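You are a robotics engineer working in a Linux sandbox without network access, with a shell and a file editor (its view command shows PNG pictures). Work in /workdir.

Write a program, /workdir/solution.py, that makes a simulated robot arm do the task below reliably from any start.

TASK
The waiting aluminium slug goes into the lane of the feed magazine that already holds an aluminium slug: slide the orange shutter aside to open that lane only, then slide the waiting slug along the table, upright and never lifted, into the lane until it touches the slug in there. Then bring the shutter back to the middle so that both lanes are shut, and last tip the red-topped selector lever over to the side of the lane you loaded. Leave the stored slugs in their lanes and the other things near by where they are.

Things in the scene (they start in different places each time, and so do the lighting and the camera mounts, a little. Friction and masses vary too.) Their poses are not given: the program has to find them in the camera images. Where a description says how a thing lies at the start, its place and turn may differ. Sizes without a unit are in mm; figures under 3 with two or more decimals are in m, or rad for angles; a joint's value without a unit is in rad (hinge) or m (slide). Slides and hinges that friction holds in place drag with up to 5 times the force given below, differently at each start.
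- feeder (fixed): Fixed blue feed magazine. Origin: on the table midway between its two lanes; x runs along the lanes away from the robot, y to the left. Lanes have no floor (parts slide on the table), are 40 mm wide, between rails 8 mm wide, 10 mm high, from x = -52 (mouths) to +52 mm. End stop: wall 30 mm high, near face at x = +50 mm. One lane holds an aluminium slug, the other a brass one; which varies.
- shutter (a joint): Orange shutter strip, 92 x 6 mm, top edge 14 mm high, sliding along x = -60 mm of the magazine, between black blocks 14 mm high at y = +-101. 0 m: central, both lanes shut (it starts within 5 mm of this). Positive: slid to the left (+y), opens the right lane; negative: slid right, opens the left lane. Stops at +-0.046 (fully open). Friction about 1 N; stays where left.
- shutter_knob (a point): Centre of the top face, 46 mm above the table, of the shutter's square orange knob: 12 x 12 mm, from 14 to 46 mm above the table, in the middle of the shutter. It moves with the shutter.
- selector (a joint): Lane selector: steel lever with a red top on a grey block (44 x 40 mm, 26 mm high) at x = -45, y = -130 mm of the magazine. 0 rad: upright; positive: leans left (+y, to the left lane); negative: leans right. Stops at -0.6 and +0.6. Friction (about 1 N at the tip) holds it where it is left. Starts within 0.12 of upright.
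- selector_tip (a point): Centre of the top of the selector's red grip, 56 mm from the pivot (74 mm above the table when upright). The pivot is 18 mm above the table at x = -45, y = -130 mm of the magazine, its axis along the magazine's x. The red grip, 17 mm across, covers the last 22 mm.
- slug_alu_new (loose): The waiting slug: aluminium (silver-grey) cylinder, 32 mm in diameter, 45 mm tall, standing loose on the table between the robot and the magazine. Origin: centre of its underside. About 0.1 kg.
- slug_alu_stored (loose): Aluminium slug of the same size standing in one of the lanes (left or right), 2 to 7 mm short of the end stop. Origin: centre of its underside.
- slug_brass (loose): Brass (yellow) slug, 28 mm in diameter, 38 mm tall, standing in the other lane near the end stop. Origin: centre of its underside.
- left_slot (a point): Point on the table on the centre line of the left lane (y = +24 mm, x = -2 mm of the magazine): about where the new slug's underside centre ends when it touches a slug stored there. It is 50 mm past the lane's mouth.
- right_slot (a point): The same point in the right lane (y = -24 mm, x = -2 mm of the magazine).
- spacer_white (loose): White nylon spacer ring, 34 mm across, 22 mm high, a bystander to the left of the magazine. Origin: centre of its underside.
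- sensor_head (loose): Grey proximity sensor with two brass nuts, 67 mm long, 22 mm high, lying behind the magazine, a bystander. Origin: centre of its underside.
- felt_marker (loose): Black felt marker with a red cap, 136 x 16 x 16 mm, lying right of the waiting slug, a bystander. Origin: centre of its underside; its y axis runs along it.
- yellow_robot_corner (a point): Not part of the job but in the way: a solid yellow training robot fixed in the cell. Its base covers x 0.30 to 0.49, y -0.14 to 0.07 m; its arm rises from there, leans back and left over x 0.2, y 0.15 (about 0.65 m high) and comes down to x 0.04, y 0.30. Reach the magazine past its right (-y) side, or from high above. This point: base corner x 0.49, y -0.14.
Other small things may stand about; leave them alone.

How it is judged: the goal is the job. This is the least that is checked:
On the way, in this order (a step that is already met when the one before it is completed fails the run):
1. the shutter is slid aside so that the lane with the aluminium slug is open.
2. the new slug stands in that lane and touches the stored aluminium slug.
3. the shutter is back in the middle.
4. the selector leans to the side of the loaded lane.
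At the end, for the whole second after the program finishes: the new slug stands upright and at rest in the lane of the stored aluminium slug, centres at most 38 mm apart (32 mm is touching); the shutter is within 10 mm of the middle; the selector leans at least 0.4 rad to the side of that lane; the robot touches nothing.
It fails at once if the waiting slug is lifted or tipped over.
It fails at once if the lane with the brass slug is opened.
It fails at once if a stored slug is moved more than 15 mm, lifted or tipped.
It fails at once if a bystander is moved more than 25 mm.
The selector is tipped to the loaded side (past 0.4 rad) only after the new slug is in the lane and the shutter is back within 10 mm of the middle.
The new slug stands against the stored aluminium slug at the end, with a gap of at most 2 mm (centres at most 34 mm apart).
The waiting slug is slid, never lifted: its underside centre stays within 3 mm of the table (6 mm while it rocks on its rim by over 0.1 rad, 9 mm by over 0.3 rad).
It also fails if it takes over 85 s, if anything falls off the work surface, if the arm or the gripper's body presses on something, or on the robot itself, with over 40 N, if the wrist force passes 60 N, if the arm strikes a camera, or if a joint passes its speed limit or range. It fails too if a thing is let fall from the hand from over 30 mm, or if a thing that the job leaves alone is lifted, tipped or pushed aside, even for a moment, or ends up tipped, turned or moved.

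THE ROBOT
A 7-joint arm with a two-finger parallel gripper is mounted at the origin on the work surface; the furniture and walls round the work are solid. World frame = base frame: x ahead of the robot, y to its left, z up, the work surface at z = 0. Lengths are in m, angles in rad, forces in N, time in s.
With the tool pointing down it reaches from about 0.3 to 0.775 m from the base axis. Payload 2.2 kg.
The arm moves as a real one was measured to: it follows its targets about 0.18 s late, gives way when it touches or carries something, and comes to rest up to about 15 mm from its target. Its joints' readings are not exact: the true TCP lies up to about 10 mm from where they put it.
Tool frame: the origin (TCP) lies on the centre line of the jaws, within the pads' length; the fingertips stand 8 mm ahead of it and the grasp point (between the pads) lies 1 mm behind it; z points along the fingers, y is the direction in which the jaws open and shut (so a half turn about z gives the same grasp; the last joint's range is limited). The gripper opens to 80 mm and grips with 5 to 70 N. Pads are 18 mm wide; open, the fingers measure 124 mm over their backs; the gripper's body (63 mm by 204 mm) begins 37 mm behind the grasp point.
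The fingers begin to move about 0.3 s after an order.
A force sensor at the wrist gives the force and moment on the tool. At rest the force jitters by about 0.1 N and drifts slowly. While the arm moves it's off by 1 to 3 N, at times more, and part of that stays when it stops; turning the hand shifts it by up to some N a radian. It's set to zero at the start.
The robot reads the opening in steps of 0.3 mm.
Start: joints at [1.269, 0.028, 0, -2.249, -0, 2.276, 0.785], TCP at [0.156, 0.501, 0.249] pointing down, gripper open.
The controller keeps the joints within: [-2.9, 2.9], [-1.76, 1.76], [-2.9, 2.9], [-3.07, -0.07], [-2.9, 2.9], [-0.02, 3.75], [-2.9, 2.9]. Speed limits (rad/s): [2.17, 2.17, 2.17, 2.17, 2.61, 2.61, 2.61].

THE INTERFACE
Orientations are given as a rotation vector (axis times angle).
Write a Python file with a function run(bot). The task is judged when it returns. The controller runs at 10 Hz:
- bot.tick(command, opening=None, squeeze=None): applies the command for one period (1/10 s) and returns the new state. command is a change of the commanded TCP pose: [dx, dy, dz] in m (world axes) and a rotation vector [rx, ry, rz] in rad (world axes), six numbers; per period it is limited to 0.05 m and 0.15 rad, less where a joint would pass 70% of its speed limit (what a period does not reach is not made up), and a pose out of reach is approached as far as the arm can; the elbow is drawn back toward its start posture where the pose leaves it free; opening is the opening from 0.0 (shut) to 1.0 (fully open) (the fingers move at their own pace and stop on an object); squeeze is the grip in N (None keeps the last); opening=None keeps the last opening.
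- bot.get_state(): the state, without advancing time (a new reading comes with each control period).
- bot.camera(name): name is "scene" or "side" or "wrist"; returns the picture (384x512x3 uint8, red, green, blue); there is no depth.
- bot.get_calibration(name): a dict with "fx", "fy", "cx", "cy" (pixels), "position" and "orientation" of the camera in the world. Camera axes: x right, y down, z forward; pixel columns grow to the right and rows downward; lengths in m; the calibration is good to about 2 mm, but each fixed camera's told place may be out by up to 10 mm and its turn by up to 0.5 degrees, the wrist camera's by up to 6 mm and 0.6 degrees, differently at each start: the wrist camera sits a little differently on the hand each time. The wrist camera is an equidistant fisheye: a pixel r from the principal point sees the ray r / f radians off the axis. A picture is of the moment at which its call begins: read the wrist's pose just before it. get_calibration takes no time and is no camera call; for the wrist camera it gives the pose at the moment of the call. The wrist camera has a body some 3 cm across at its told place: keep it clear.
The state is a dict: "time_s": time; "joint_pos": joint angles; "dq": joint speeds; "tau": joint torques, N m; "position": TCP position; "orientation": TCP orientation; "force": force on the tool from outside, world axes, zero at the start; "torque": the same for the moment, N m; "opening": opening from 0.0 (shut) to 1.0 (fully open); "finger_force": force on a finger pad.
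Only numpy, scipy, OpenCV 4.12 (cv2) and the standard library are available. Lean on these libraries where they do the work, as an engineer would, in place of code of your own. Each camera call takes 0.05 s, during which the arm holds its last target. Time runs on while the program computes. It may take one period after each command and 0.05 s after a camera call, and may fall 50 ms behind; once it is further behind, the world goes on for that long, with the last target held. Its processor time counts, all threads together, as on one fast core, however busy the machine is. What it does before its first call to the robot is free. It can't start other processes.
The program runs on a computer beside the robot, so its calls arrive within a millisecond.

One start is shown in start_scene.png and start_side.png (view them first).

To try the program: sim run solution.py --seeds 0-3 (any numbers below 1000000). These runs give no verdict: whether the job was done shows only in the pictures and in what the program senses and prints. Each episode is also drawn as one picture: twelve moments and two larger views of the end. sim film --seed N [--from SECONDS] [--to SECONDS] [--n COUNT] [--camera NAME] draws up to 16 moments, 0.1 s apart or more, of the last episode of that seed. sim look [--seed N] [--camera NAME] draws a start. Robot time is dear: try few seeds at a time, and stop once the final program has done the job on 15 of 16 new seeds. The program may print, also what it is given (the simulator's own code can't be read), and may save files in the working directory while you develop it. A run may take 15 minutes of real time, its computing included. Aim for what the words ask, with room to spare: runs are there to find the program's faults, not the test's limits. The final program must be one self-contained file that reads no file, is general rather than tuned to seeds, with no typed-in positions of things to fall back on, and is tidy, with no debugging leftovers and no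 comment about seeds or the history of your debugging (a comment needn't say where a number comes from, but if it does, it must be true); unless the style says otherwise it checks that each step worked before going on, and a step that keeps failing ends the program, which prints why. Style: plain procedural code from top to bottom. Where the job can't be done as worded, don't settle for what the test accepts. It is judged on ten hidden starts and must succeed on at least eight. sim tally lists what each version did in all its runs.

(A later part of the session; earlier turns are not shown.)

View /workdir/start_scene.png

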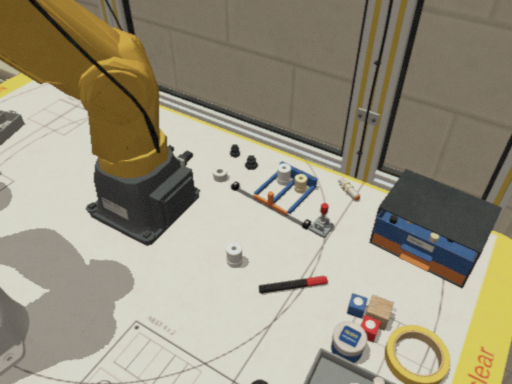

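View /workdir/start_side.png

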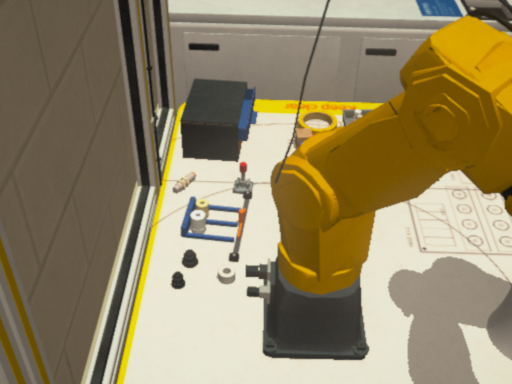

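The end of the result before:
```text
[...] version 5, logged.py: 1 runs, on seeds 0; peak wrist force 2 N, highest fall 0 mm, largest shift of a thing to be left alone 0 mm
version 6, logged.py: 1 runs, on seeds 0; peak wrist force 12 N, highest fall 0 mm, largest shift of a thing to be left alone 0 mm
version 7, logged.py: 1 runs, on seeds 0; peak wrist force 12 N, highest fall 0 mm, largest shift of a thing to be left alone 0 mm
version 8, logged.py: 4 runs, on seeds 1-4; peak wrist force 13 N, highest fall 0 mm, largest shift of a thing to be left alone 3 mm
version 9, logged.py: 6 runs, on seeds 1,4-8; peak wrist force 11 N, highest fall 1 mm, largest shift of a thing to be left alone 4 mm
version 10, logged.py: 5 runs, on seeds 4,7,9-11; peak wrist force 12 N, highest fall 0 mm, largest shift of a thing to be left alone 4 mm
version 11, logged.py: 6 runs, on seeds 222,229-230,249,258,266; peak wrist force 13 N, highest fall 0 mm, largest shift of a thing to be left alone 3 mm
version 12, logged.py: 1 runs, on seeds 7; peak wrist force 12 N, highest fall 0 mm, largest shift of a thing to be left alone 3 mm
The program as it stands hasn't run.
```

```bash
cd /workdir && sim run solution.py --seeds 1000-1003; sim tally | tail -2
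```

```text
seed 1000: ran (61.2 s)
  peaks (forces smoothed over 0.04 s; joint_speed as a share of its limit): {'wrist_N': 12.26, 'joint_speed': 0.51}
  printed:
    shutter at +45.6 mm
    slug against the stored one (measured gap 0.0 mm)
    shutter at +0.9 mm
    selector at -0.58 rad
    done: right lane loaded
seed 1001: ran (62.7 s)
  peaks (forces smoothed over 0.04 s; joint_speed as a share of its limit): {'wrist_N': 11.86, 'joint_speed': 0.5}
  printed:
    shutter at +45.6 mm
    slug against the stored one (measured gap 0.5 mm)
    shutter at +0.0 mm
    selector at -0.61 rad
    done: right lane loaded
seed 1002: ran (63.45 s, 0.05 s of it while the program computed)
  peaks (forces smoothed over 0.04 s; joint_speed as a share of its limit): {'wrist_N': 9.22, 'joint_speed': 0.51}
  printed:
    shutter at -46.2 mm
    slug against the stored one (measured gap -0.5 mm)
    shutter at -1.4 mm
    selector at +0.58 rad
    done: left lane loaded
seed 1003: ran (62.25 s, 0.05 s of it while the program computed)
  peaks (forces smoothed over 0.04 s; joint_speed as a share of its limit): {'wrist_N': 9.54, 'joint_speed': 0.49}
  printed:
    shutter at +45.3 mm
    slug against the stored one (measured gap 0.0 mm)
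    shutter at +1.0 mm
    selector at -0.59 rad
    done: right lane loaded
seed 1000 drawn, picture: /workdir/pics/film_45_1000.png
seed 1001 drawn, picture: /workdir/pics/film_45_1001.png
seed 1002 drawn, picture: /workdir/pics/film_45_1002.png
seed 1003 drawn, picture: /workdir/pics/film_45_1003.png
4 run
version 12, logged.py: 1 runs, on seeds 7; peak wrist force 12 N, highest fall 0 mm, largest shift of a thing to be left alone 3 mm
version 13, solution.py as it stands: 4 runs, on seeds 1000-1003; peak wrist force 12 N, highest fall 0 mm, largest shift of a thing to be left alone 2 mm
```

View /workdir/pics/film_45_1002.png

```bash
cd /workdir && python3 -c "
import cv2; print(cv2.imread('pics/film_45_1002.png').shape)"
```

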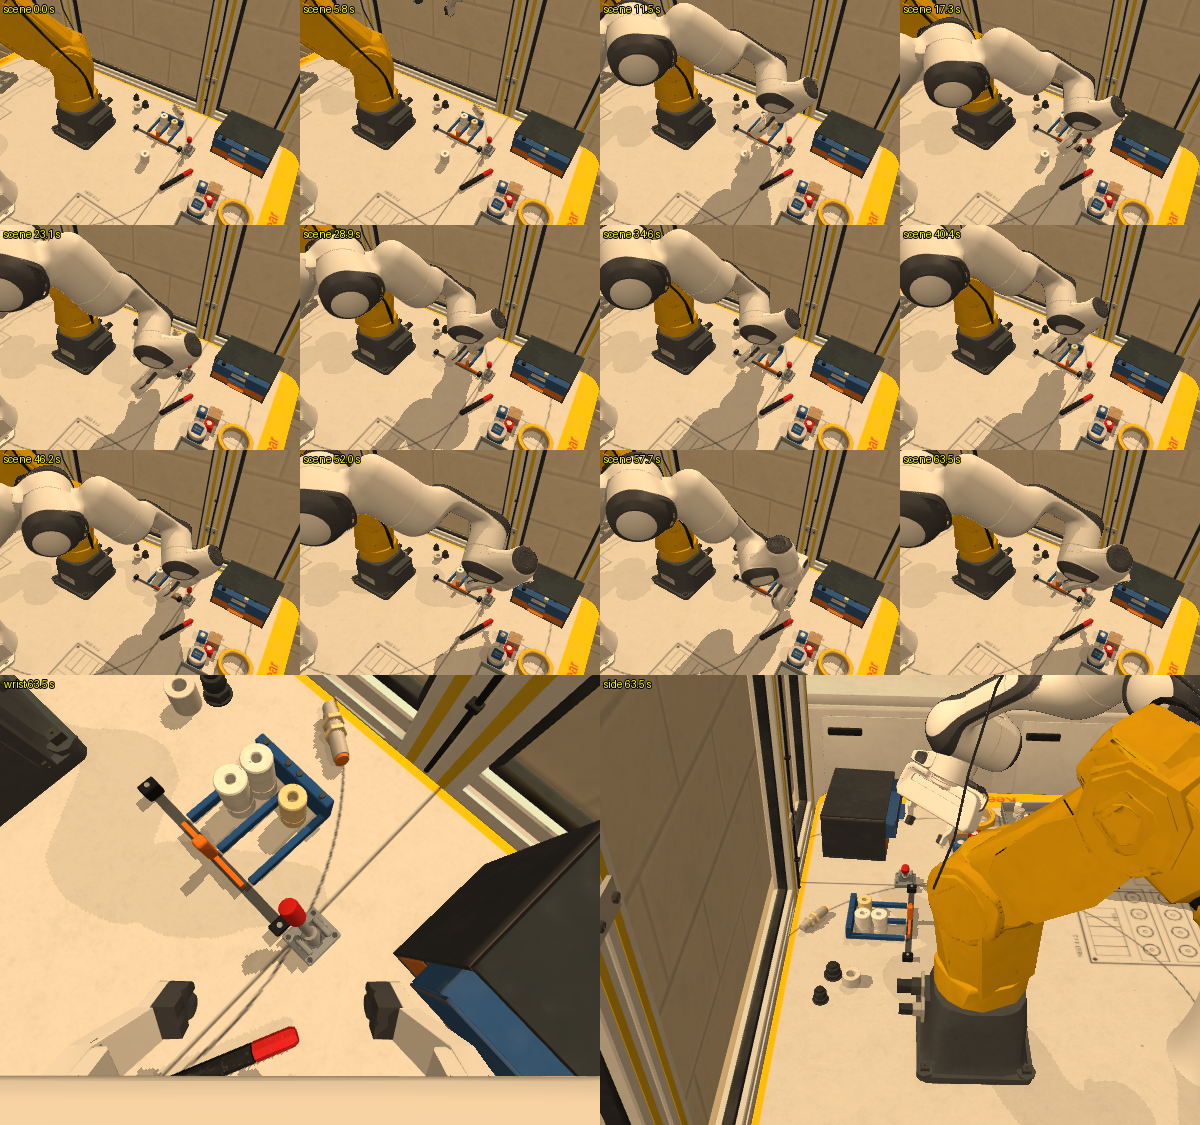

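```text
(1125, 1200, 3)
```

```bash
cd /workdir && sim run solution.py --seeds 1004-1007; sim tally | tail -1
```

```text
seed 1004: ran (64.15 s, 0.05 s of it while the program computed)
  peaks (forces smoothed over 0.04 s; joint_speed as a share of its limit): {'wrist_N': 8.96, 'joint_speed': 0.52}
  printed:
    shutter at -46.1 mm
    slug against the stored one (measured gap 0.5 mm)
    shutter at -1.1 mm
    selector at +0.57 rad
    done: left lane loaded
seed 1005: ran (64.3 s)
  peaks (forces smoothed over 0.04 s; joint_speed as a share of its limit): {'wrist_N': 8.32, 'joint_speed': 0.48}
  printed:
    shutter at -46.1 mm
    slug against the stored one (measured gap 0.5 mm)
    shutter at -1.5 mm
    selector at +0.57 rad
    done: left lane loaded
seed 1006: ran (61.8 s)
  peaks (forces smoothed over 0.04 s; joint_speed as a share of its limit): {'wrist_N': 12.33, 'joint_speed': 0.52}
  printed:
    shutter at +45.4 mm
    slug against the stored one (measured gap 0.5 mm)
    shutter at +1.6 mm
    selector at -0.59 rad
    done: right lane loaded
seed 1007: ran (62.0 s)
  peaks (forces smoothed over 0.04 s; joint_speed as a share of its limit): {'wrist_N': 7.07, 'joint_speed': 0.52}
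  printed:
    shutter at -46.1 mm
    slug against the stored one (measured gap 0.0 mm)
    shutter at -1.2 mm
    selector at +0.58 rad
    done: left lane loaded
seed 1004 drawn, picture: /workdir/pics/film_49_1004.png
seed 1005 drawn, picture: /workdir/pics/film_49_1005.png
seed 1006 drawn, picture: /workdir/pics/film_49_1006.png
seed 1007 drawn, picture: /workdir/pics/film_49_1007.png
4 run
version 13, solution.py as it stands: 8 runs, on seeds 1000-1007; peak wrist force 12 N, highest fall 0 mm, largest shift of a thing to be left alone 2 mm
```

```bash
cd /workdir && sim run solution.py --seeds 1008-1011; sim tally | tail -1
```

```text
seed 1008: ran (64.8 s)
  peaks (forces smoothed over 0.04 s; joint_speed as a share of its limit): {'wrist_N': 7.47, 'joint_speed': 0.48}
  printed:
    shutter at -46.2 mm
    slug against the stored one (measured gap 0.0 mm)
    shutter at -1.0 mm
    selector at +0.58 rad
    done: left lane loaded
seed 1009: ran (61.8 s)
  peaks (forces smoothed over 0.04 s; joint_speed as a share of its limit): {'wrist_N': 6.84, 'joint_speed': 0.51}
  printed:
    shutter at -46.0 mm
    slug against the stored one (measured gap 0.0 mm)
    shutter at -0.6 mm
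    selector at +0.58 rad
    done: left lane loaded
seed 1010: ran (63.35 s, 0.05 s of it while the program computed)
  peaks (forces smoothed over 0.04 s; joint_speed as a share of its limit): {'wrist_N': 7.93, 'joint_speed': 0.49}
  printed:
    shutter at -46.2 mm
    slug against the stored one (measured gap 0.0 mm)
    shutter at -0.7 mm
    selector at +0.57 rad
    done: left lane loaded
seed 1011: ran (62.45 s, 0.05 s of it while the program computed)
  peaks (forces smoothed over 0.04 s; joint_speed as a share of its limit): {'wrist_N': 7.86, 'joint_speed': 0.5}
  printed:
    shutter at -45.7 mm
    slug against the stored one (measured gap -0.5 mm)
    shutter at -1.7 mm
    selector at +0.58 rad
    done: left lane loaded
seed 1008 drawn, picture: /workdir/pics/film_53_1008.png
seed 1009 drawn, picture: /workdir/pics/film_53_1009.png
seed 1010 drawn, picture: /workdir/pics/film_53_1010.png
seed 1011 drawn, picture: /workdir/pics/film_53_1011.png
4 run
version 13, solution.py as it stands: 12 runs, on seeds 1000-1011; peak wrist force 12 N, highest fall 0 mm, largest shift of a thing to be left alone 2 mm
```

```bash
cd /workdir && sim run solution.py --seeds 1012-1015; sim tally | tail -1
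python3 - <<'E'
import cv2, glob, numpy as np
for k, seeds in enumerate((range(1000,1008), range(1008,1016))):
    t=[]
    for s in seeds:
        im=cv2.imread(glob.glob(f'pics/film_*_{s}.png')[0])[675:1075,60:480].copy()
        cv2.putText(im,str(s),(5,390),0,0.8,(0,0,255),2); t.append(im)
    cv2.imwrite(f'pics/ends{k}.png',np.vstack([np.hstack(t[:4]),np.hstack(t[4:])]))
E
```

```text
seed 1012: ran (61.6 s)
  peaks (forces smoothed over 0.04 s; joint_speed as a share of its limit): {'wrist_N': 6.74, 'joint_speed': 0.5}
  printed:
    shutter at -46.4 mm
    slug against the stored one (measured gap 0.0 mm)
    shutter at -0.7 mm
    selector at +0.58 rad
    done: left lane loaded
seed 1013: ran (62.8 s)
  peaks (forces smoothed over 0.04 s; joint_speed as a share of its limit): {'wrist_N': 12.0, 'joint_speed': 0.51}
  printed:
    shutter at +45.8 mm
    slug against the stored one (measured gap 0.0 mm)
    shutter at +1.5 mm
    selector at -0.58 rad
    done: right lane loaded
seed 1014: ran (61.9 s)
  peaks (forces smoothed over 0.04 s; joint_speed as a share of its limit): {'wrist_N': 6.98, 'joint_speed': 0.48}
  printed:
    shutter at -46.2 mm
    slug against the stored one (measured gap 0.0 mm)
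    shutter at -0.7 mm
    selector at +0.58 rad
    done: left lane loaded
seed 1015: ran (64.0 s)
  peaks (forces smoothed over 0.04 s; joint_speed as a share of its limit): {'wrist_N': 11.92, 'joint_speed': 0.5}
  printed:
    shutter at +45.0 mm
    slug against the stored one (measured gap 0.5 mm)
    shutter at +2.3 mm
    selector at -0.59 rad
    done: right lane loaded
seed 1012 drawn, picture: /workdir/pics/film_57_1012.png
seed 1013 drawn, picture: /workdir/pics/film_57_1013.png
seed 1014 drawn, picture: /workdir/pics/film_57_1014.png
seed 1015 drawn, picture: /workdir/pics/film_57_1015.png
4 run
version 13, solution.py as it stands: 16 runs, on seeds 1000-1015; peak wrist force 12 N, highest fall 0 mm, largest shift of a thing to be left alone 2 mm
```

View /workdir/pics/ends0.png

View /workdir/pics/ends1.png

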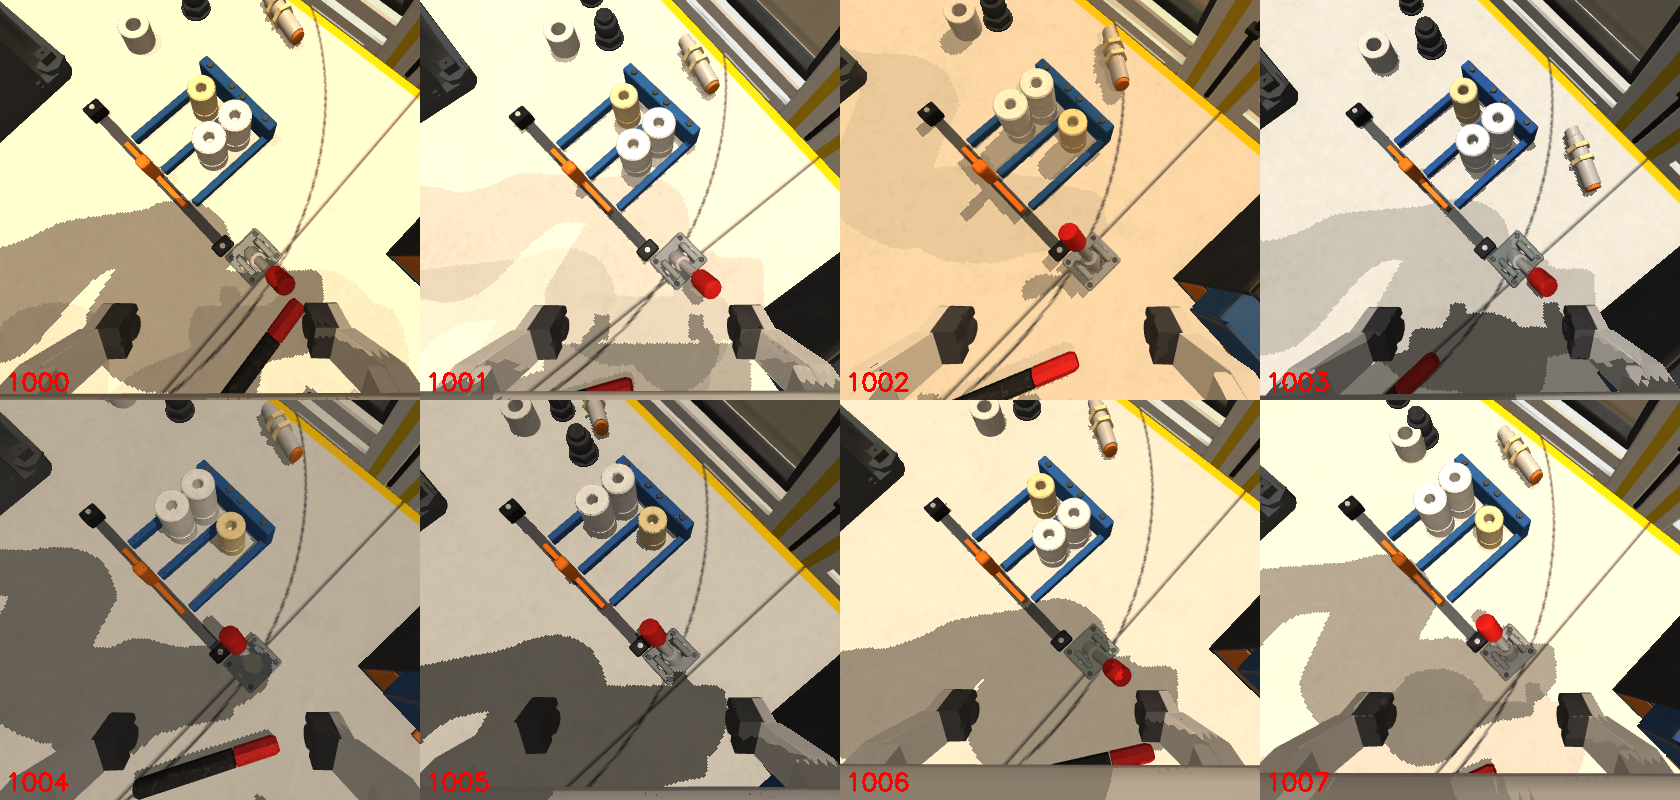

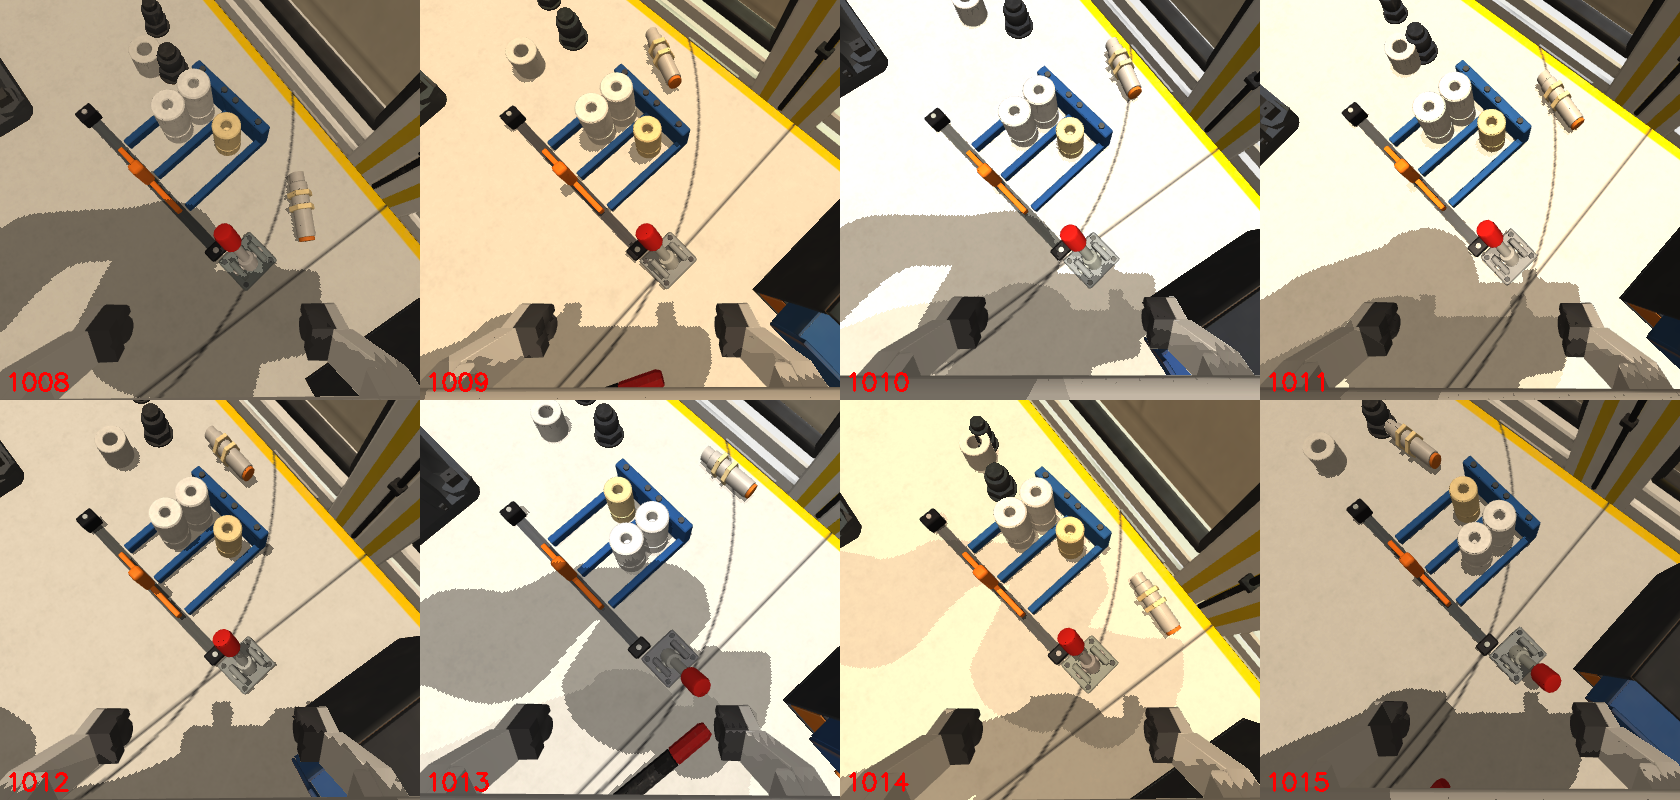

